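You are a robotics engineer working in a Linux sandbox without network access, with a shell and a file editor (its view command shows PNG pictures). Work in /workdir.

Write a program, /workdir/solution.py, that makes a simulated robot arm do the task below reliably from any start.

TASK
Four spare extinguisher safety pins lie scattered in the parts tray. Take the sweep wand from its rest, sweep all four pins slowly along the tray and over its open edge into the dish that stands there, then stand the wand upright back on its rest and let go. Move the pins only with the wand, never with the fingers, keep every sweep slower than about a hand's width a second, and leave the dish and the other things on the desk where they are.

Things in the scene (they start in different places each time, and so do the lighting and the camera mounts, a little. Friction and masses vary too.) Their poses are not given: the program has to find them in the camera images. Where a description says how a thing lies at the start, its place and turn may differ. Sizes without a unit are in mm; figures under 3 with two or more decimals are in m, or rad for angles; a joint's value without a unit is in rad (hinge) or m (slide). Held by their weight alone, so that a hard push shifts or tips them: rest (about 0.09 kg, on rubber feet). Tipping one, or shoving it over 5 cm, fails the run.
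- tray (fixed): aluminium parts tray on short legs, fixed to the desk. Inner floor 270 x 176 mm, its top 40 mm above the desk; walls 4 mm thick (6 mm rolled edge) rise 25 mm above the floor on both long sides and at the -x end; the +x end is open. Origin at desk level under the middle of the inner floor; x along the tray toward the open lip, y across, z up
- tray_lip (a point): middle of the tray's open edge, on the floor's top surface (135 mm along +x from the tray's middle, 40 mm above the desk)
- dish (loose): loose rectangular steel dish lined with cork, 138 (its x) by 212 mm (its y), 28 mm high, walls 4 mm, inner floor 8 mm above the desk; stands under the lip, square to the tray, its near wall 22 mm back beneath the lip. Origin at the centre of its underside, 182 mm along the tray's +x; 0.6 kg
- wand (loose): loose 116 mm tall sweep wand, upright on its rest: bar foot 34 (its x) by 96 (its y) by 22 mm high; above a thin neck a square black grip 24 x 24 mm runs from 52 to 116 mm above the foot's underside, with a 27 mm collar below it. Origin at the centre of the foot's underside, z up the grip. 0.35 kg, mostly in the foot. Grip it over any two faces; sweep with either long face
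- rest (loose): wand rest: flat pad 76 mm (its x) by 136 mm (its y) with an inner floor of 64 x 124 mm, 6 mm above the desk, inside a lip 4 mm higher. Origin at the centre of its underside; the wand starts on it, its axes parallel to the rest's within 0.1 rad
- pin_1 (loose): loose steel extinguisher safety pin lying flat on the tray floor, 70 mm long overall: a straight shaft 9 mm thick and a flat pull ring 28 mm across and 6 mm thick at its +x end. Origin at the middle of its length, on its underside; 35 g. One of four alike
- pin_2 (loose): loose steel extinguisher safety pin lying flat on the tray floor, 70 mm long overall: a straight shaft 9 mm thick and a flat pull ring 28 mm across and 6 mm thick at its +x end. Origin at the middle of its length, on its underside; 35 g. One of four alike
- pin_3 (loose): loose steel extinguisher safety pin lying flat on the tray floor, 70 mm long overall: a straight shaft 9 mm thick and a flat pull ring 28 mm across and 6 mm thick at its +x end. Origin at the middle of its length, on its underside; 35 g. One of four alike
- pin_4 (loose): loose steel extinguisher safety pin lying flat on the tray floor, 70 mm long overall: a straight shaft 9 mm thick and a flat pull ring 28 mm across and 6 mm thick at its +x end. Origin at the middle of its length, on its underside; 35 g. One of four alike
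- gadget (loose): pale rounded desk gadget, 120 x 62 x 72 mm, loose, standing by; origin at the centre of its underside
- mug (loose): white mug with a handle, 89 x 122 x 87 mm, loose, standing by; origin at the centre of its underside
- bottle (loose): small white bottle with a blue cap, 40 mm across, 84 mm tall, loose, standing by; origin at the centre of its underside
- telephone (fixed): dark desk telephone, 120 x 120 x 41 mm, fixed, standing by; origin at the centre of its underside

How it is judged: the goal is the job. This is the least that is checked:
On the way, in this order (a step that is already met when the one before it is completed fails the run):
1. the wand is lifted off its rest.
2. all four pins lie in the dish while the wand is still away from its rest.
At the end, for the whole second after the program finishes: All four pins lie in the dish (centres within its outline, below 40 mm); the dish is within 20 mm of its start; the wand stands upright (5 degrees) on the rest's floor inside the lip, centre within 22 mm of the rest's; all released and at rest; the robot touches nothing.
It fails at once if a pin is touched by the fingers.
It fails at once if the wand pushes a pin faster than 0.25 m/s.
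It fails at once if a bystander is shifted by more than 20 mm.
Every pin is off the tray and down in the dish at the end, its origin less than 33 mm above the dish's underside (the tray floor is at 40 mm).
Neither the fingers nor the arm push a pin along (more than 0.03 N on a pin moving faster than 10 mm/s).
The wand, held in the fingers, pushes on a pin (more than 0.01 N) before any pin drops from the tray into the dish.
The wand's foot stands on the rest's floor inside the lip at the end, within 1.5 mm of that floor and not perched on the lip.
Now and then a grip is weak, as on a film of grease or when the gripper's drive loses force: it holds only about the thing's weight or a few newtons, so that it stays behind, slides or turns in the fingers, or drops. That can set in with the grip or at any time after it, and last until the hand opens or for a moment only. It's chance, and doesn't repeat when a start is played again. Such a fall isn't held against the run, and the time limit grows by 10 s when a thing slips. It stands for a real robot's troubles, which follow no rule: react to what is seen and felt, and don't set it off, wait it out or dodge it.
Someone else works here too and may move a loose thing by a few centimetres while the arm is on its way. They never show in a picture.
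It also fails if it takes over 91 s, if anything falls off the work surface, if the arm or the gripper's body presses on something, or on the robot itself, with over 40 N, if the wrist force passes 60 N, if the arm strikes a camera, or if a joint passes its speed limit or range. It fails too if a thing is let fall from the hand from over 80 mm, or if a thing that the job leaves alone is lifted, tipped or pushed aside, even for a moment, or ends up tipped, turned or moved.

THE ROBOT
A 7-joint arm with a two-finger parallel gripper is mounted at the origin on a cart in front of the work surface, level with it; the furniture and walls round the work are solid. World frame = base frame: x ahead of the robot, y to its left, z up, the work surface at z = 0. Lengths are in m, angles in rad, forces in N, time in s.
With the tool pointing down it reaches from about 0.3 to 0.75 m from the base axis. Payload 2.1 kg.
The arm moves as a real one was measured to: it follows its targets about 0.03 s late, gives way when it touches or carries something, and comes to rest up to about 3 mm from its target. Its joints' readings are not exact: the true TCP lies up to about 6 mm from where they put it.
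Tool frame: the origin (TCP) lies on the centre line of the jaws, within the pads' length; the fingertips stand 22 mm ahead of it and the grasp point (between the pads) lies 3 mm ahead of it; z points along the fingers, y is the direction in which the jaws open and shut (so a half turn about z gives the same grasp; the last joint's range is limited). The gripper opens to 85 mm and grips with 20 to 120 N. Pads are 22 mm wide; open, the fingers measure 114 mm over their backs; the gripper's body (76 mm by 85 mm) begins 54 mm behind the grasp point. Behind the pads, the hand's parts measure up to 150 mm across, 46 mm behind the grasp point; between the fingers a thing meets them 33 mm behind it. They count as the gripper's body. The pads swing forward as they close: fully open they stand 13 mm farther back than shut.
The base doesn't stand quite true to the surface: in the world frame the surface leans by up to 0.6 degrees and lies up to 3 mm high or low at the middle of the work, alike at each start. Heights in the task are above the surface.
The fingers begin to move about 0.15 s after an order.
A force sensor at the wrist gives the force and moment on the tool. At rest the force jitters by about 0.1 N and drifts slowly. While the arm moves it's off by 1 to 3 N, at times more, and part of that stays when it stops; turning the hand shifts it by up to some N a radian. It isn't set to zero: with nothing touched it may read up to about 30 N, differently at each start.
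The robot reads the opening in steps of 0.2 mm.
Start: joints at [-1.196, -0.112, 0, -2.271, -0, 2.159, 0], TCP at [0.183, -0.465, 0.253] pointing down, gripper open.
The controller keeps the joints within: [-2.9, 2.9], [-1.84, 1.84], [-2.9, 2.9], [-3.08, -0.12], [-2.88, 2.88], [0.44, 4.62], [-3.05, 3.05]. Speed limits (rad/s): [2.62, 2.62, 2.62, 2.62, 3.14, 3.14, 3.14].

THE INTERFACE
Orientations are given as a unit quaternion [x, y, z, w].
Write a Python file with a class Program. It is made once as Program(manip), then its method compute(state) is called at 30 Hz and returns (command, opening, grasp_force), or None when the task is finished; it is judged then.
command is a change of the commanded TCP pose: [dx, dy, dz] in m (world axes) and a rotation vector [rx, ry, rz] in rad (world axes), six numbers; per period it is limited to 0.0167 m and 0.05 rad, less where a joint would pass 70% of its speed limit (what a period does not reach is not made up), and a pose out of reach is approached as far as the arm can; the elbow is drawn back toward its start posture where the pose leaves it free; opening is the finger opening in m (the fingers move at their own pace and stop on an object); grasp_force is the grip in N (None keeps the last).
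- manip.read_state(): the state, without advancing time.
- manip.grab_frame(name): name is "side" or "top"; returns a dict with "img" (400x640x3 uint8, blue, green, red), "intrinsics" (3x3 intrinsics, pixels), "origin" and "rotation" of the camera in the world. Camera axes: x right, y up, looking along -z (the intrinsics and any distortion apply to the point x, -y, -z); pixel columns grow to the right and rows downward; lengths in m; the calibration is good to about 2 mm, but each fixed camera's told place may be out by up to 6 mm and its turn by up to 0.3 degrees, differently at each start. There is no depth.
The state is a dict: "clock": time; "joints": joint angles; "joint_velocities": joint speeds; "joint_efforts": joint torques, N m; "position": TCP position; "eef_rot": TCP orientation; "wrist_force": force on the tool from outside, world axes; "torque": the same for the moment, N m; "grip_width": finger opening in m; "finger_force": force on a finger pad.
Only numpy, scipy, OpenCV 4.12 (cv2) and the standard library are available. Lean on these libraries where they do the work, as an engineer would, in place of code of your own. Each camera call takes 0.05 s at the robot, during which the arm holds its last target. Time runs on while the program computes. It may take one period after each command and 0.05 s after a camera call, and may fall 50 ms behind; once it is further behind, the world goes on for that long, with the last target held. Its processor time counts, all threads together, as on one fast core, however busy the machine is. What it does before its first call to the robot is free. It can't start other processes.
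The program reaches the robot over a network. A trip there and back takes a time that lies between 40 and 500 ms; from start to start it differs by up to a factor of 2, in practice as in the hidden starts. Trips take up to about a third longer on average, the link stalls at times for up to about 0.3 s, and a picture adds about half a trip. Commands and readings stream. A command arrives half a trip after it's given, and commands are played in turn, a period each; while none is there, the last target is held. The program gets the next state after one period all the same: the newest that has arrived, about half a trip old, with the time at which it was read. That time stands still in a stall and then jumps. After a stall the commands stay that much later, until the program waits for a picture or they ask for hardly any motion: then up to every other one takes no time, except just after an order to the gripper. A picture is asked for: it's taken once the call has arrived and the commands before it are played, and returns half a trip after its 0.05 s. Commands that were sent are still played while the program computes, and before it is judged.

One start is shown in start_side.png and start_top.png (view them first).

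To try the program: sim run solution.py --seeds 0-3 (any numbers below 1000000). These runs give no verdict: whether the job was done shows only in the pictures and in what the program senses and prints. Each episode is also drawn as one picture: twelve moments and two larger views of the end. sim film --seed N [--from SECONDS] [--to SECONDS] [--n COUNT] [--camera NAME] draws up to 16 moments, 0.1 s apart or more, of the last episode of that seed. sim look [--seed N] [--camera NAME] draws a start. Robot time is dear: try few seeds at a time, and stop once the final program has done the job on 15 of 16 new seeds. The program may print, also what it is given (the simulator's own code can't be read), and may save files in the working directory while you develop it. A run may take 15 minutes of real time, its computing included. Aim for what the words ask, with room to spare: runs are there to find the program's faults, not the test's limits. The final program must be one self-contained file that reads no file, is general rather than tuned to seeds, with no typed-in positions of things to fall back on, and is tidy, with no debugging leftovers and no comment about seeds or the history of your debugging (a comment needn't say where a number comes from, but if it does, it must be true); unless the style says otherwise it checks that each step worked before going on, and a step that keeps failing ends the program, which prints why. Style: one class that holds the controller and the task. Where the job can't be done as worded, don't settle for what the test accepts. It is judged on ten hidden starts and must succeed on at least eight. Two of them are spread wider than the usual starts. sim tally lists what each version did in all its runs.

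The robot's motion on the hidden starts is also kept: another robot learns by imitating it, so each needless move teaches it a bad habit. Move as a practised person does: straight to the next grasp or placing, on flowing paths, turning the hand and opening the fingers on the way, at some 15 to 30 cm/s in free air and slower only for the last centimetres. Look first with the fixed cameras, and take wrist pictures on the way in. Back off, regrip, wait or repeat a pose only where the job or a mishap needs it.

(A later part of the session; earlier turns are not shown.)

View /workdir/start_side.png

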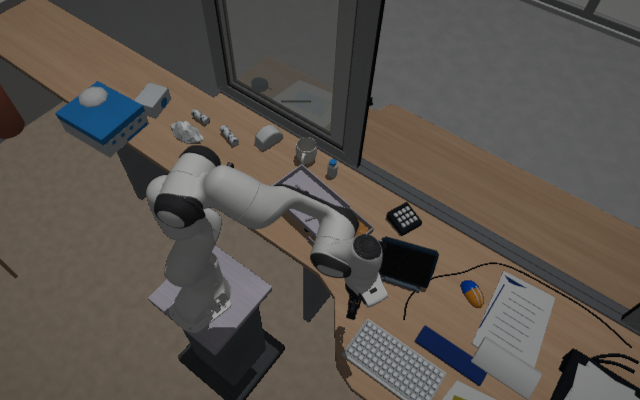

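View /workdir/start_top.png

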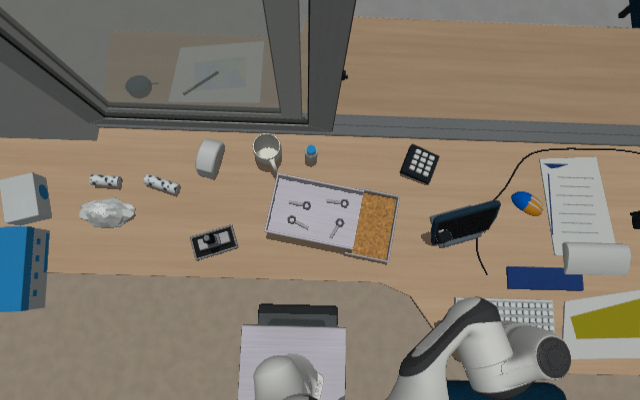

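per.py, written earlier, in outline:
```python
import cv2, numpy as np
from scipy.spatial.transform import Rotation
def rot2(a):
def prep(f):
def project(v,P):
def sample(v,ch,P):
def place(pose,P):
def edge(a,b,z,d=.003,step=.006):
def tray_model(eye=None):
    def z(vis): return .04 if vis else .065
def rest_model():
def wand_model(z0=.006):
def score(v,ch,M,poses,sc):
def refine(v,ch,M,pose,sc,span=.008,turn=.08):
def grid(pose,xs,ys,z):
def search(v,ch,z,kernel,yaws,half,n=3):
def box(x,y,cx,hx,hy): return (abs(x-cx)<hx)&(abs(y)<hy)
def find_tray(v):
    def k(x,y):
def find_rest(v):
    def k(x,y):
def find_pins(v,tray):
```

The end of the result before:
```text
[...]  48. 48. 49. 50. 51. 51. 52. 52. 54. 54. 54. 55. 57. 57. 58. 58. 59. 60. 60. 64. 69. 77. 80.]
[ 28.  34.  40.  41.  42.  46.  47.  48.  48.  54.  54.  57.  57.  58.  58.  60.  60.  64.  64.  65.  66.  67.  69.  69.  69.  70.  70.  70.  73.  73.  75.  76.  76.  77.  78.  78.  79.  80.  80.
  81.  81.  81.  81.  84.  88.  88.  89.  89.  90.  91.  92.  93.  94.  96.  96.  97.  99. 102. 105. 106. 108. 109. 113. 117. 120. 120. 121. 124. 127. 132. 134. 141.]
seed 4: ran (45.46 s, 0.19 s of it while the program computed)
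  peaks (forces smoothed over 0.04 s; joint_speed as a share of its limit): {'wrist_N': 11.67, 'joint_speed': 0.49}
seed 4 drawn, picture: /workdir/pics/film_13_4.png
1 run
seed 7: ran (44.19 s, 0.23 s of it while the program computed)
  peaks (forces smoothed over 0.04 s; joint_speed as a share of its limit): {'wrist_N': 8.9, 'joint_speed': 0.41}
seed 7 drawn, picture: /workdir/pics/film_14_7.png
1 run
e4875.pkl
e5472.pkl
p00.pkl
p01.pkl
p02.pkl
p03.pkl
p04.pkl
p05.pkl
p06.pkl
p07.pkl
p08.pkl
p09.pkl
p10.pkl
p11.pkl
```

```bash
cd /workdir; python3 -c "import matplotlib; print(1)"; cat > a1.py <<'E'
from per import *
import pickle
np.set_printoptions(precision=2,suppress=True,linewidth=200)
rows=[]
for n in ('e4875','e5472'):
    log,pics,info=pickle.load(open(f'data/{n}.pkl','rb'));print(info)
    for cam in ('top','side'):
        r=[]
        for k in ('hover','closed','lift','over','corner','end'):
            im=pics[k][cam]['img'];im=im[110:310,170:430] if cam=='top' else im[100:300,150:410]
            r.append(cv2.resize(im,None,fx=2.4,fy=2.4,interpolation=cv2.INTER_CUBIC))
        rows.append(np.vstack([np.hstack(r[:3]),np.hstack(r[3:])]))
    last=None
    for i,(tag,st,c) in enumerate(log):
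        if i%(4 if tag in('back','side','floor','close','rest','lift') else 15)==0 and n=='e4875':
            e=(Rotation.from_quat(st['eef_rot'])*(Rotation.from_euler('z',c[3])*Rotation.from_euler('x',np.pi)).inv()).as_rotvec()
            print(tag,'%.2f'%st['clock'],(st['position']*1e3).round(1),((c[:3]-st['position'])*1e3).round(1),(e*1e3).round(),st['wrist_force'].round(1),st['torque'],'%.1f %.0f'%(st['grip_width']*1e3,st['finger_force']))
cv2.imwrite('m0.png',np.vstack(rows[:2]));cv2.imwrite('m1.png',np.vstack(rows[2:]))
E
python3 a1.py
```

View /workdir/m0.png

View /workdir/m1.png

```text
{'tr': array([ 0.49, -0.03,  4.56]), 'r': array([0.53, 0.28, 3.02]), 'w': array([0.52, 0.28, 3.07])}
 0.00 [ 182.7 -464.5  252.7] [ 0.1  0.2 -0. ] [2. 1. 0.] [-5.8 -0.5 -1.7] [-0.02  0.15  0.05] 85.4 0
 1.09 [ 190.  -450.2  252.3] [10.2 23.  -0.6] [ 4.  3. 23.] [-5.2 -0.2 -0.9] [-0.05  0.16  0.04] 56.6 0
 1.59 [ 222.8 -380.7  250.9] [17.3 38.9 -1.5] [ 4.  3. 38.] [-6.2 -1.1 -1.8] [-0.05  0.17  0.04] 56.0 0
 2.08 [ 270.7 -279.7  247.7] [20.7 47.5 -1.4] [-0.  2. 46.] [-5.9 -0.1 -1. ] [-0.02  0.17  0.05] 56.0 0
 2.59 [ 324.2 -165.1  244.8] [18.5 42.4 -1.4] [-2.  0. 42.] [-6.8  0.  -2. ] [-0.02  0.19  0.05] 56.0 0
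 3.09 [367.9 -66.8 242.5] [14.7 29.5 -1.4] [-2.  0. 30.] [-6.6  0.8 -2.8] [0.02 0.17 0.06] 56.0 0
 3.59 [396.   -7.5 240.4] [ 3.9  7.3 -0.4] [ 1. -1.  9.] [-5.7  1.8 -1.6] [0.01 0.16 0.05] 56.0 0
 3.97 [400.9   2.6 239.6] [18.5 41.3 -9.8] [ 2. -1.  1.] [-7.  -0.5 -1.9] [-0.11  0.21  0.07] 56.0 0
 4.59 [427.7  66.7 224.7] [ 37.7  81.2 -18.9] [ 3. -1.  4.] [-6.3  1.7 -2.5] [-0.    0.18  0.05] 56.0 0
 5.09 [475.8 174.4 199.7] [ 33.8  73.2 -17. ] [ 5. -1.  4.] [-6.3  2.4 -1.9] [-0.02  0.17  0.06] 56.0 0
 6.24 [525.  280.  174.6] [-0.7  0.7 -1.4] [ 2. -3.  2.] [-6.4  1.3 -1.9] [-0.    0.17  0.05] 56.0 0
 6.73 [524.  279.5 152.4] [  0.3   1.3 -20.2] [-1.  2. -0.] [-6.6  2.3 -1.8] [-0.01  0.16  0.05] 56.0 0
 7.24 [524.2 279.7 107.2] [ 0.1  1.  -4.2] [2. 3. 1.] [-6.4  1.2 -2.1] [-0.    0.16  0.06] 56.0 0
close 8.12 [524.7 279.7 102.9] [-0.5  1.1  0.1] [-2. -1. -0.] [-6.3  1.4 -1.9] [-0.    0.16  0.06] 56.0 0
close 8.25 [524.8 279.4 102.9] [-0.6  1.3  0.1] [-2. -1. -0.] [-6.1  1.4 -1.7] [0.   0.17 0.06] 56.0 0
close 8.37 [524.9 279.5 102.8] [-0.6  1.3  0.2] [-1. -1. -0.] [-6.2  1.6 -2. ] [0.01 0.15 0.06] 46.5 0
close 8.52 [524.9 279.7 103. ] [-0.6  1.   0. ] [-2. -1.  0.] [-6.1  0.8  0.1] [-0.18 -0.36  0.14] 24.0 10
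close 8.65 [525.2 279.6 103.1] [-0.9  1.1 -0.1] [-1. -2. -0.] [-5.7  1.6 -1.6] [0.04 0.06 0.06] 23.1 79
close 8.78 [525.2 279.6 103.1] [-0.9  1.1 -0.1] [-1. -2. -0.] [-5.7  1.5 -1.5] [-0.01  0.03  0.06] 23.1 79
close 8.92 [525.2 279.6 103.1] [-0.9  1.1 -0.1] [-1. -2. -0.] [-5.7  1.6 -1.6] [0.   0.04 0.07] 23.1 79
close 9.05 [525.2 279.6 103.1] [-0.9  1.1 -0.1] [-1. -2. -0.] [-5.9  1.5 -1.5] [0.   0.04 0.06] 23.1 79
close 9.18 [525.2 279.6 103.1] [-0.9  1.1 -0.1] [-1. -1. -0.] [-5.8  1.4 -1.6] [-0.    0.04  0.07] 23.1 79
lift 9.78 [525.2 279.6 103.1] [-0.9  1.1  6.1] [-2. -1. -0.] [-5.8  1.2 -1.6] [-0.02  0.06  0.04] 23.1 79
lift 9.91 [525.3 279.7 103.4] [-1.   1.1 21. ] [-1. -2. -0.] [-6.5  1.2 -5.9] [-0.02  0.16  0.05] 23.1 78
lift 10.04 [525.4 279.8 111.6] [-1.1  0.9 32.4] [ 1. -4. -0.] [-7.5  0.9 -7.9] [-0.03  0.16  0.07] 23.1 78
lift 10.18 [525.1 279.6 133.4] [-0.9  1.1 29.5] [ 0. -5. -0.] [-6.6  1.  -4.6] [-0.03  0.16  0.05] 23.1 78
lift 10.31 [524.8 279.5 153.8] [-0.5  1.2 22.6] [-0. -5. -0.] [-6.3  1.  -5.3] [-0.03  0.2   0.06] 23.1 78
lift 10.44 [524.9 279.5 170. ] [-0.7  1.3 10. ] [-1. -4. -0.] [-6.4  1.6 -5. ] [-0.02  0.18  0.06] 23.1 78
lift 10.57 [524.6 279.4 179.8] [-0.4  1.4  0.2] [-1. -3. -0.] [-6.4  1.2 -4. ] [-0.03  0.17  0.07] 23.1 78
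lift 10.70 [524.2 279.2 179.3] [0.1 1.6 0.7] [-2. -1. -0.] [-6.2  1.2 -5.3] [-0.03  0.16  0.05] 23.1 78
 11.66 [524.8 275.1 177.9] [ -0.8 -17.1   2.1] [  -5.    0. -110.] [-5.5  2.6 -5.3] [0.11 0.14 0.05] 23.1 78
 12.16 [524.2 211.9 178.2] [ -1.  -31.3   1.8] [  -8.    1. -211.] [-6.   0.1 -4.4] [0.01 0.15 0.06] 23.1 78
 12.66 [522.8 125.8 178.2] [ -0.5 -27.9   1.8] [  -8.    3. -191.] [-3.3 -1.6 -4.9] [-0.07  0.1   0.03] 23.1 78
 13.16 [521.8  65.3 178.2] [ 0.1 -2.6  1.8] [ -5.   5. -30.] [-1.6 -3.2 -5.9] [-0.14  0.08  0.01] 23.1 78
 14.14 [521.5  60.9 178. ] [  0.4   1.8 -10.2] [-3.  5.  0.] [-1.5 -1.9 -4.8] [-0.05  0.05  0.02] 23.1 78
pre 14.65 [521.2  61.  149.9] [0.6 1.7 3.1] [-3.  4.  0.] [-1.9 -2.3 -5.1] [-0.08  0.07  0.02] 23.1 78
back 14.88 [521.7  61.  151.4] [0.3 2.5 1.6] [-3.  1.  0.] [-1.9 -2.4 -5.3] [-0.05  0.08  0.01] 23.1 78
back 15.02 [521.7  61.  151.3] [0.5 4.  1.7] [-3.  1.  0.] [-2.  -2.6 -5.2] [-0.09  0.1   0.01] 23.1 78
back 15.15 [521.6  62.1 151.4] [0.9 4.6 1.6] [-2.  1.  2.] [-1.8 -2.5 -5.4] [-0.09  0.07  0.01] 23.1 78
back 15.28 [521.4  63.8 151.3] [1.4 4.4 1.7] [-2.  1.  3.] [-1.8 -2.7 -4.9] [-0.07  0.08  0.  ] 23.1 78
back 15.42 [521.3  65.4 151.5] [1.7 4.4 1.5] [-2.  1.  3.] [-1.9 -2.5 -4.9] [-0.06  0.09  0.  ] 23.1 78
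back 15.55 [521.6  67.  151.7] [1.6 4.4 1.3] [-1.  0.  3.] [-2.  -2.6 -5.1] [-0.07  0.08  0.02] 23.1 78
back 15.68 [521.8  68.7 151.5] [1.6 4.3 1.5] [-1.  0.  3.] [-1.9 -2.5 -5. ] [-0.07  0.09  0.01] 23.1 78
back 15.82 [522.1  70.2 151.5] [1.5 4.3 1.5] [-1.  0.  3.] [-2.2 -2.3 -5.2] [-0.07  0.08  0.01] 23.1 78
back 15.95 [522.4  71.8 151.5] [1.5 4.3 1.5] [-1. -0.  3.] [-1.9 -2.6 -5.3] [-0.07  0.1   0.01] 23.1 78
back 16.08 [522.7  73.5 151.4] [1.4 4.3 1.6] [-1. -0.  3.] [-2.2 -2.5 -5.1] [-0.06  0.09  0.02] 23.1 78
back 16.22 [522.8  74.4 151.4] [1.5 4.9 1.6] [-1. -0.  3.] [-2.1 -2.5 -5.3] [-0.07  0.1   0.02] 23.1 78
back 16.35 [523.1  75.7 151.5] [1.5 5.2 1.5] [-1. -0.  3.] [-2.2 -2.7 -5.3] [-0.08  0.09  0.01] 23.1 78
back 16.48 [523.3  77.6 151.5] [1.6 4.9 1.5] [-1. -0.  3.] [-2.3 -2.4 -4.8] [-0.06  0.09  0.01] 23.1 78
back 16.62 [523.5  79.1 151.4] [1.5 4.9 1.6] [-1. -0.  3.] [-1.6 -2.7 -5.4] [-0.07  0.08  0.02] 23.1 78
back 16.74 [523.8  80.6 151.5] [1.6 5.1 1.5] [-0. -0.  3.] [-1.8 -2.4 -5.2] [-0.07  0.09  0.02] 23.1 78
back 16.88 [524.   82.4 151.4] [1.5 4.8 1.6] [-0. -0.  3.] [-2.1 -2.2 -5.1] [-0.08  0.08  0.02] 23.1 78
back 17.02 [524.3  83.9 151.4] [1.5 4.9 1.6] [-0. -0.  3.] [-1.7 -2.5 -5.1] [-0.07  0.1   0.01] 23.1 78
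back 17.15 [524.5  85.5 151.4] [1.6 4.9 1.6] [-0. -0.  2.] [-2.3 -3.8 -4.6] [-0.71  0.2  -0.05] 23.1 78
back 17.27 [524.5  85.6 151.4] [1.8 6.3 1.6] [-0.  1.  1.] [-2.5 -5.  -4.7] [-0.89  0.19 -0.07] 23.1 78
back 17.42 [524.6  86.  151.5] [2.  7.5 1.5] [-1.  2.  0.] [-2.7 -6.6 -4.3] [-1.51  0.31 -0.15] 23.1 78
back 17.55 [524.6  86.4 151.6] [2.  7.9 1.4] [-3.  2. -1.] [-2.9 -7.8 -4.1] [-2.02  0.41 -0.19] 23.1 78
back 17.68 [524.7  86.7 151.6] [2.  7.6 1.4] [-5.  3. -1.] [-3.2 -9.3 -3.5] [-2.52  0.51 -0.23] 23.1 78
back 17.82 [524.7  86.9 151.7] [1.9 7.4 1.3] [-6.  4. -1.] [-3.3 -9.7 -3.6] [-2.65  0.52 -0.24] 23.1 78
back 17.94 [524.7  86.9 151.7] [1.9 7.2 1.3] [-6.  4. -1.] [-3.4 -9.6 -3.7] [-2.65  0.54 -0.23] 23.1 78
back 18.07 [524.7  86.9 151.7] [1.7 5.9 1.3] [-6.  4. -1.] [-3.3 -9.6 -3.6] [-2.65  0.52 -0.23] 23.1 78
back 18.20 [524.7  86.8 151.7] [1.4 3.8 1.3] [-6.  4. -1.] [-3.1 -8.7 -3.9] [-2.3   0.48 -0.21] 23.1 78
back 18.35 [524.8  86.6 151.7] [0.9 1.5 1.3] [-6.  4. -2.] [-2.7 -6.4 -4.8] [-1.44  0.35 -0.13] 23.1 78
back 18.48 [524.8  86.2 151.7] [ 0.5 -0.7  1.3] [-6.  4. -1.] [-2.4 -3.7 -5.1] [-0.67  0.23 -0.07] 23.1 78
back 18.62 [524.9  85.5 151.6] [ 0.1 -2.   1.4] [-3.  4. -0.] [-1.8 -2.1 -5.2] [-0.02  0.08  0.02] 23.1 79
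back 18.75 [524.9  83.4 151.2] [-0.  -0.9  1.8] [-4.  5. -0.] [-2.  -2.4 -5.1] [-0.07  0.08  0.02] 23.1 79
pre 19.13 [524.5  81.5 151.2] [0.3 0.9 1.8] [-4.  4. -0.] [-2.  -2.1 -5.3] [-0.05  0.08  0.02] 23.1 79
side 19.28 [524.5  81.5 151.2] [1.5 0.8 1.8] [-4.  4. -0.] [-2.  -2.3 -5.1] [-0.05  0.08  0.01] 23.1 79
side 19.41 [524.5  81.5 151.2] [3.1 0.5 1.8] [-4.  4. -0.] [-2.  -2.3 -5.1] [-0.06  0.09  0.02] 23.1 79
side 19.55 [525.   81.3 151.5] [4.2 0.5 1.5] [-3.  3. -0.] [-2.1 -2.1 -5.3] [-0.05  0.11  0.01] 23.1 79
side 19.68 [526.7  80.9 152. ] [4.1 0.7 1. ] [-3.  1. -0.] [-1.9 -2.4 -4.7] [-0.07  0.08  0.01] 23.1 79
side 19.82 [528.6  80.7 151.5] [3.8 0.6 1.5] [-3.  1. -0.] [-2.2 -2.  -5.2] [-0.05  0.1   0.02] 23.1 79
side 19.95 [530.3  80.5 151.4] [3.6 0.5 1.6] [-3. -0. -0.] [-2.1 -2.1 -5.3] [-0.05  0.1   0.02] 23.1 79
side 20.08 [532.   80.3 151.5] [3.6 0.6 1.5] [-3. -1. -0.] [-1.9 -2.3 -5.2] [-0.06  0.09  0.  ] 23.1 79
side 20.22 [533.5  80.1 151.4] [3.6 0.5 1.6] [-3. -1. -0.] [-1.8 -2.1 -5. ] [-0.06  0.09  0.01] 23.1 79
side 20.35 [535.1  79.8 151.4] [3.6 0.5 1.6] [-3. -1. -0.] [-2.1 -2.3 -4.9] [-0.07  0.08  0.01] 23.1 79
side 20.48 [536.7  79.6 151.4] [3.6 0.5 1.6] [-3. -1. -0.] [-2.  -2.5 -4.9] [-0.05  0.09  0.01] 23.1 79
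side 20.61 [538.2  79.4 151.4] [3.7 0.5 1.6] [-3. -1. -0.] [-2.1 -2.3 -5. ] [-0.05  0.09  0.01] 23.1 79
side 20.74 [539.8  79.1 151.4] [3.7 0.5 1.6] [-3. -1. -0.] [-2.2 -2.3 -5.1] [-0.06  0.09  0.01] 23.1 79
side 20.88 [541.5  78.9 151.4] [3.6 0.5 1.6] [-3. -1. -0.] [-2.2 -2.2 -5.1] [-0.06  0.09  0.01] 23.1 79
side 21.02 [543.   78.6 151.4] [3.6 0.5 1.6] [-3. -1. -0.] [-2.2 -2.3 -5.1] [-0.05  0.1   0.01] 23.1 79
side 21.15 [544.6  78.4 151.4] [3.6 0.5 1.6] [-3. -1. -0.] [-2.4 -2.2 -4.7] [-0.05  0.1   0.01] 23.1 79
side 21.28 [546.2  78.2 151.4] [3.6 0.5 1.6] [-3. -1. -0.] [-2.2 -2.1 -5.1] [-0.05  0.1   0.01] 23.1 79
side 21.40 [547.6  78.  151.4] [3.8 0.5 1.6] [-3. -1. -0.] [-2.2 -2.3 -5.2] [-0.05  0.1   0.02] 23.1 79
side 21.55 [549.4  77.7 151.4] [3.6 0.5 1.6] [-3. -1. -0.] [-2.3 -2.1 -5.1] [-0.06  0.09  0.01] 23.1 79
side 21.68 [551.   77.4 151.4] [3.6 0.5 1.6] [-3. -1. -0.] [-2.2 -1.9 -4.9] [-0.07  0.09  0.01] 23.1 79
side 21.81 [552.4  77.2 151.4] [3.7 0.5 1.6] [-3. -1. -0.] [-2.2 -2.2 -4.9] [-0.07  0.09  0.02] 23.1 79
side 21.95 [554.1  77.  151.3] [3.6 0.5 1.7] [-3. -1. -0.] [-3.1 -2.1 -4.3] [-0.    0.42 -0.01] 23.1 79
side 22.07 [554.5  76.9 151.1] [4.8 0.3 1.9] [-3.  2. -0.] [-3.6 -2.  -4.6] [0.02 0.65 0.  ] 23.1 79
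side 22.22 [555.1  76.9 151. ] [5.8 0.1 2. ] [-3.  5. -1.] [-4.9 -1.5 -4.6] [ 0.1   1.14 -0.03] 23.1 79
side 22.35 [555.6  76.8 150.8] [ 6.9 -0.   2.2] [-3.  8. -1.] [-6.1 -1.4 -4.4] [ 0.17  1.58 -0.04] 23.1 79
side 22.48 [556.1  76.8 150.6] [ 6.7 -0.   2.4] [-3. 11. -1.] [-7.8 -1.  -3.9] [ 0.24  2.05 -0.06] 23.1 79
side 22.62 [556.5  76.7 150.5] [ 6.3 -0.   2.5] [-2. 14. -1.] [-8.6 -1.  -3.7] [ 0.29  2.34 -0.08] 23.1 79
side 22.75 [556.5  76.7 150.5] [6.3 0.  2.5] [-2. 14. -1.] [-8.7 -1.1 -3.9] [ 0.28  2.32 -0.07] 23.1 79
side 22.88 [556.5  76.7 150.5] [5.9 0.1 2.5] [-2. 14. -1.] [-8.6 -1.2 -3.9] [ 0.27  2.34 -0.07] 23.1 79
side 23.02 [556.5  76.7 150.5] [4.3 0.3 2.5] [-2. 14. -1.] [-8.7 -1.1 -3.8] [ 0.3   2.32 -0.07] 23.1 79
side 23.15 [556.5  76.7 150.5] [2.1 0.7 2.5] [-2. 14. -1.] [-8.4 -1.1 -3.5] [ 0.33  2.26 -0.07] 23.1 79
side 23.28 [556.1  76.7 150.2] [-0.2  1.1  2.8] [-2. 14. -1.] [-5.5 -1.2 -5.1] [ 0.26  1.38 -0.02] 23.1 79
side 23.42 [555.3  76.7 150.1] [-1.8  1.5  2.9] [-2. 10. -1.] [-3.7 -1.8 -5.6] [ 0.05  0.65 -0.02] 23.1 79
side 23.55 [554.3  76.7 151.1] [-2.7  1.8  1.9] [-1.  5. -1.] [-1.8 -2.2 -5.1] [-0.08  0.03  0.02] 23.1 79
side 23.68 [552.2  76.9 151.3] [-1.3  1.6  1.7] [-1.  5.  0.] [-2.  -2.4 -4.7] [-0.07  0.09  0.01] 23.1 79
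floor 24.69 [550.6  77.1 151.1] [0.3 1.4 0.3] [-1.  5.  1.] [-2.  -2.3 -5.1] [-0.05  0.08  0.02] 23.1 79
floor 24.82 [550.5  77.1 150.9] [ 0.5  1.5 -1.1] [-1.  5.  1.] [-1.7 -2.4 -4.9] [-0.06  0.06  0.02] 23.1 79
floor 24.95 [549.9  77.  149.9] [ 1.   1.5 -1.7] [-1.  5.  1.] [-2.1 -2.5 -5.2] [-0.06  0.1   0.02] 23.1 79
floor 25.09 [549.9  77.  148. ] [ 1.1  1.5 -1.4] [-1.  4.  1.] [-1.9 -2.6 -5. ] [-0.07  0.07  0.02] 23.1 79
floor 25.23 [550.   77.  146.3] [ 0.9  1.5 -1.3] [-1.  4.  1.] [-1.7 -2.2 -5.1] [-0.07  0.08  0.02] 23.1 79
floor 25.36 [550.   77.  144.8] [ 1.   1.5 -1.4] [-1.  4.  1.] [-1.9 -2.3 -5. ] [-0.08  0.08  0.02] 23.1 79
floor 25.49 [550.1  77.  144.1] [ 0.8  1.5 -2.3] [-1.  4.  1.] [-2.5 -2.4 -1.9] [-0.1   0.29  0.02] 23.1 79
floor 25.62 [550.2  77.  144. ] [ 0.8  1.5 -3.4] [-1.  4.  1.] [-2.7 -2.4  0.5] [-0.1   0.46 -0.  ] 23.1 79
floor 25.76 [550.2  77.1 143.8] [ 0.7  1.5 -3.2] [-1.  4.  1.] [-3.1 -2.3  3.3] [-0.15  0.67 -0.  ] 23.1 80
floor 25.89 [550.3  77.1 143.8] [ 0.7  1.4 -3.2] [-1.  3.  1.] [-3.1 -2.3  3.5] [-0.16  0.72  0.  ] 23.1 80
floor 26.02 [550.3  77.1 143.8] [ 0.7  1.4 -3.2] [-1.  3.  1.] [-3.2 -2.4  3.4] [-0.18  0.7  -0.  ] 23.1 80
floor 26.16 [550.3  77.1 143.8] [ 0.7  1.4 -2.1] [-1.  3.  1.] [-3.2 -2.2  3.5] [-0.16  0.71 -0.01] 23.1 80
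floor 26.29 [550.3  77.1 143.8] [ 0.7  1.4 -0.1] [-1.  3.  1.] [-3.1 -2.4  3.3] [-0.15  0.7   0.  ] 23.1 80
floor 26.42 [550.3  77.1 143.9] [0.7 1.4 2.4] [-1.  3.  1.] [-3.4 -2.5  1.7] [-0.16  0.73 -0.  ] 23.1 80
floor 26.55 [550.4  77.1 144.2] [0.6 1.4 4.7] [-0.  3.  1.] [-2.6 -2.4 -2.7] [-0.12  0.32  0.01] 23.1 79
floor 26.69 [550.6  77.1 144.9] [0.3 1.4 6.2] [-0.  2.  1.] [-1.7 -2.3 -5.3] [-0.07  0.1   0.02] 23.1 79
floor 26.82 [550.8  77.2 147.2] [0.1 1.4 5.2] [-0. -0.  1.] [-1.9 -2.3 -5.4] [-0.06  0.08  0.01] 23.1 79
run 27.12 [550.6  77.1 150.4] [0.2 0.5 2.3] [-0.  0.  1.] [-2.  -2.1 -5.2] [-0.05  0.09  0.02] 23.1 79
run 27.62 [550.3  73.6 150.3] [-1.4 -3.5  2.3] [-1.  1. -1.] [-2.  -2.5 -5.2] [-0.07  0.08  0.01] 23.1 79
run 28.12 [546.8  61.7 150.7] [-1.4 -5.6  2. ] [-2.  4. -1.] [-1.8 -1.9 -5.2] [-0.05  0.08  0.02] 23.1 79
run 28.62 [542.4  44.2 150.8] [-1.9 -7.6  1.9] [-3.  5. -0.] [-2.2 -2.  -5.1] [-0.03  0.07  0.02] 23.1 79
run 29.12 [536.8  21.5 150.8] [-2.2 -8.7  1.9] [-4.  5. -0.] [-1.9 -1.7 -5.5] [-0.03  0.07  0.01] 23.1 79
run 29.62 [530.4  -3.7 150.9] [ -2.5 -10.1   1.9] [-3.  5. -0.] [-2.1 -1.5 -5.3] [-0.05  0.08  0.01] 23.1 79
run 30.12 [523.3 -32.2 150.9] [ -2.5 -10.2   1.8] [-3.  6. -1.] [-2.4 -2.4 -5.4] [-0.05  0.06  0.01] 23.1 79
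run 30.62 [516.  -61.2 151. ] [ -2.5 -10.4   1.8] [-3.  6. -1.] [-1.8 -2.1 -5.1] [-0.06  0.08  0.01] 23.1 79
run 31.12 [508.8 -90.  151. ] [ -2.3 -10.    1.8] [-3.  6. -1.] [-1.6 -2.1 -4.9] [-0.06  0.07  0.01] 23.1 79
run 31.62 [ 501.9 -117.5  151.1] [-2.1 -9.2  1.8] [-2.  6. -0.] [-2.2 -2.3 -4.8] [-0.05  0.07  0.01] 23.1 79
run 32.12 [ 495.4 -142.4  151.1] [-1.5 -8.1  1.8] [-2.  6. -0.] [-2.2 -2.4 -5.6] [-0.06  0.08  0.02] 23.1 79
run 32.62 [ 489.2 -163.3  151.3] [-0.1 -6.7  1.7] [-2.  5. -0.] [-2.3 -2.3 -4.8] [-0.05  0.09  0.01] 23.1 79
run 33.12 [ 484.9 -179.9  151.6] [ 0.6 -4.2  1.4] [-2.  4. -0.] [-1.9 -2.1 -5.4] [-0.05  0.06  0.  ] 23.1 79
run 33.61 [ 482.6 -189.8  151.6] [ 1.1 -1.7  1.4] [-2.  3. -0.] [-2.2 -2.2 -5.2] [-0.06  0.08  0.02] 23.1 79
 34.12 [ 482.  -192.6  151.6] [ 1.4  0.1 16.3] [-2.  2. -0.] [-1.8 -2.2 -5.1] [-0.06  0.07  0.01] 23.1 79
 35.33 [ 482.7 -191.8  178.1] [ 1.8 11.1  1.9] [ 3.  3. 35.] [-2.1 -3.1 -5.7] [-0.13  0.1   0.01] 23.1 79
 35.83 [ 487.7 -143.   178.3] [ 3.1 35.7  1.7] [  7.   4. 108.] [-2.4 -3.  -5.2] [-0.15  0.1   0.01] 23.1 79
 36.33 [496.3 -40.7 178.3] [ 4.4 47.4  1.7] [  5.   4. 145.] [-4.1 -1.6 -5.4] [-0.13  0.11  0.03] 23.1 79
 36.83 [505.9  83.1 178.2] [ 5.4 47.   1.8] [  6.  -2. 144.] [-5.  -1.3 -5.8] [-0.1   0.12  0.05] 23.1 79
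 37.27 [514.3 183.1 178.3] [ 5.7 48.5  1.7] [  6.  -2. 149.] [-7.3  0.3 -5.4] [-0.05  0.17  0.05] 23.1 79
 37.83 [518.7 256.2 178.2] [ 5.4 23.7  1.8] [ 7. -1. 90.] [-7.7  4.2 -4.2] [0.36 0.27 0.04] 23.1 79
 38.33 [523.4 280.6 177.9] [  0.8   0.1 -24.5] [ 2. -0.  1.] [-6.4  1.2 -5.1] [-0.    0.18  0.06] 23.1 79
 38.83 [523.5 279.2 138.9] [  0.8   1.5 -27.1] [1. 5. 0.] [-7.3  1.  -5.1] [-0.06  0.16  0.06] 23.1 79
pre 39.33 [523.9 279.4 107.9] [0.4 1.3 2.1] [0. 3. 2.] [-6.3  1.1 -5.1] [-0.01  0.13  0.05] 23.1 79
rest 39.40 [524.  279.4 108. ] [0.3 1.3 1.2] [-0.  2.  2.] [-6.6  1.1 -4.9] [-0.03  0.16  0.06] 23.1 79
rest 39.53 [524.1 279.1 108. ] [ 0.1  1.6 -0.4] [-2.  1.  2.] [-6.4  1.2 -5.1] [-0.02  0.17  0.06] 23.1 79
rest 39.67 [524.1 279.1 107.9] [ 0.2  1.6 -1.9] [-2.  1.  0.] [-6.5  1.3 -5.1] [-0.02  0.18  0.05] 23.1 79
rest 39.80 [524.  279.2 107.8] [ 0.2  1.6 -3.4] [-3.  1. -0.] [-6.6  1.4 -5.2] [-0.02  0.17  0.06] 23.1 79
rest 39.92 [523.9 279.1 106.8] [ 0.3  1.7 -4. ] [-3.  1. -0.] [-6.6  1.3 -4.9] [-0.02  0.18  0.06] 23.1 79
rest 40.07 [523.9 279.  104.5] [ 0.3  1.7 -3.3] [-3.  1. -0.] [-6.9  1.5 -5.2] [-0.03  0.18  0.05] 23.1 79
rest 40.19 [524.  279.1 103.1] [ 0.2  1.7 -3.5] [-3.  1. -0.] [-7.3  0.  -0.3] [-0.33  0.46  0.06] 23.1 79
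rest 40.33 [524.1 279.  103.1] [ 0.2  1.7 -5.1] [-3.  1.  0.] [-7.   0.5 -1.3] [-0.14  0.45  0.09] 23.1 79
rest 40.47 [524.1 279.  103. ] [ 0.2  1.8 -5.4] [-3.  1.  0.] [-7.7  0.1  1.7] [-0.2   0.7   0.08] 23.1 80
rest 40.59 [524.1 279.  102.9] [ 0.2  1.8 -5.3] [-3.  1. -0.] [-8.2 -0.   4.6] [-0.27  0.92  0.08] 23.1 80
rest 40.73 [524.1 279.  102.8] [ 0.2  1.8 -5.2] [-3.  1. -0.] [-8.7 -0.5  7.3] [-0.35  1.15  0.1 ] 23.1 80
rest 40.87 [524.1 278.9 102.8] [ 0.2  1.8 -4.7] [-3.  1. -0.] [-8.9 -0.7  8.6] [-0.39  1.24  0.09] 23.1 80
rest 40.99 [524.1 278.9 102.8] [ 0.2  1.8 -3. ] [-2.  1. -0.] [-9.1 -0.9  9.5] [-0.42  1.31  0.09] 23.1 80
rest 41.13 [524.1 278.9 102.7] [ 0.1  1.8 -0.5] [-2.  1. -0.] [-9.  -0.9  9.4] [-0.44  1.31  0.09] 23.1 80
rest 41.27 [524.1 278.9 102.8] [0.1 1.8 2.2] [-2.  1. -0.] [-8.8 -0.7  7.3] [-0.39  1.16  0.09] 23.1 80
rest 41.40 [524.1 279.  102.9] [0.1 1.8 4.5] [-2.  1.  0.] [-8.2 -0.3  3.4] [-0.31  0.95  0.08] 23.1 80
rest 41.53 [524.2 279.1 103.1] [0.1 1.7 6.1] [-2.  1.  0.] [-7.7  0.1 -1.3] [-0.23  0.68  0.1 ] 23.1 79
 41.83 [525.  279.7 106.3] [-0.7  1.1  1. ] [-0. -3. -0.] [-6.2  1.6 -5.1] [-0.01  0.15  0.06] 23.1 79
 42.33 [523.6 278.9 103.9] [ 0.6  1.8 -0.9] [-3.  2. -0.] [-6.4  1.3 -5. ] [-0.05  0.19  0.06] 23.1 79
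 42.83 [524.5 279.5 103.2] [-0.2  1.2 -0.2] [-2. -1. -0.] [-6.2  1.2 -1.7] [-0.    0.18  0.05] 52.4 0
 43.33 [524.7 279.5 103.6] [-0.4  1.2 68.4] [-1. -2. -0.] [-6.3  1.1 -3.2] [-0.01  0.18  0.05] 56.0 0
{'tr': array([ 0.55, -0.05,  4.11]), 'r': array([0.42, 0.25, 0.1 ]), 'w': array([0.42, 0.25, 0.03])}
Traceback (most recent call last):
  File "<string>", line 1, in <module>
    import matplotlib; print(1)
    ^^^^^^^^^^^^^^^^^
ModuleNotFoundError: No module named 'matplotlib'
```

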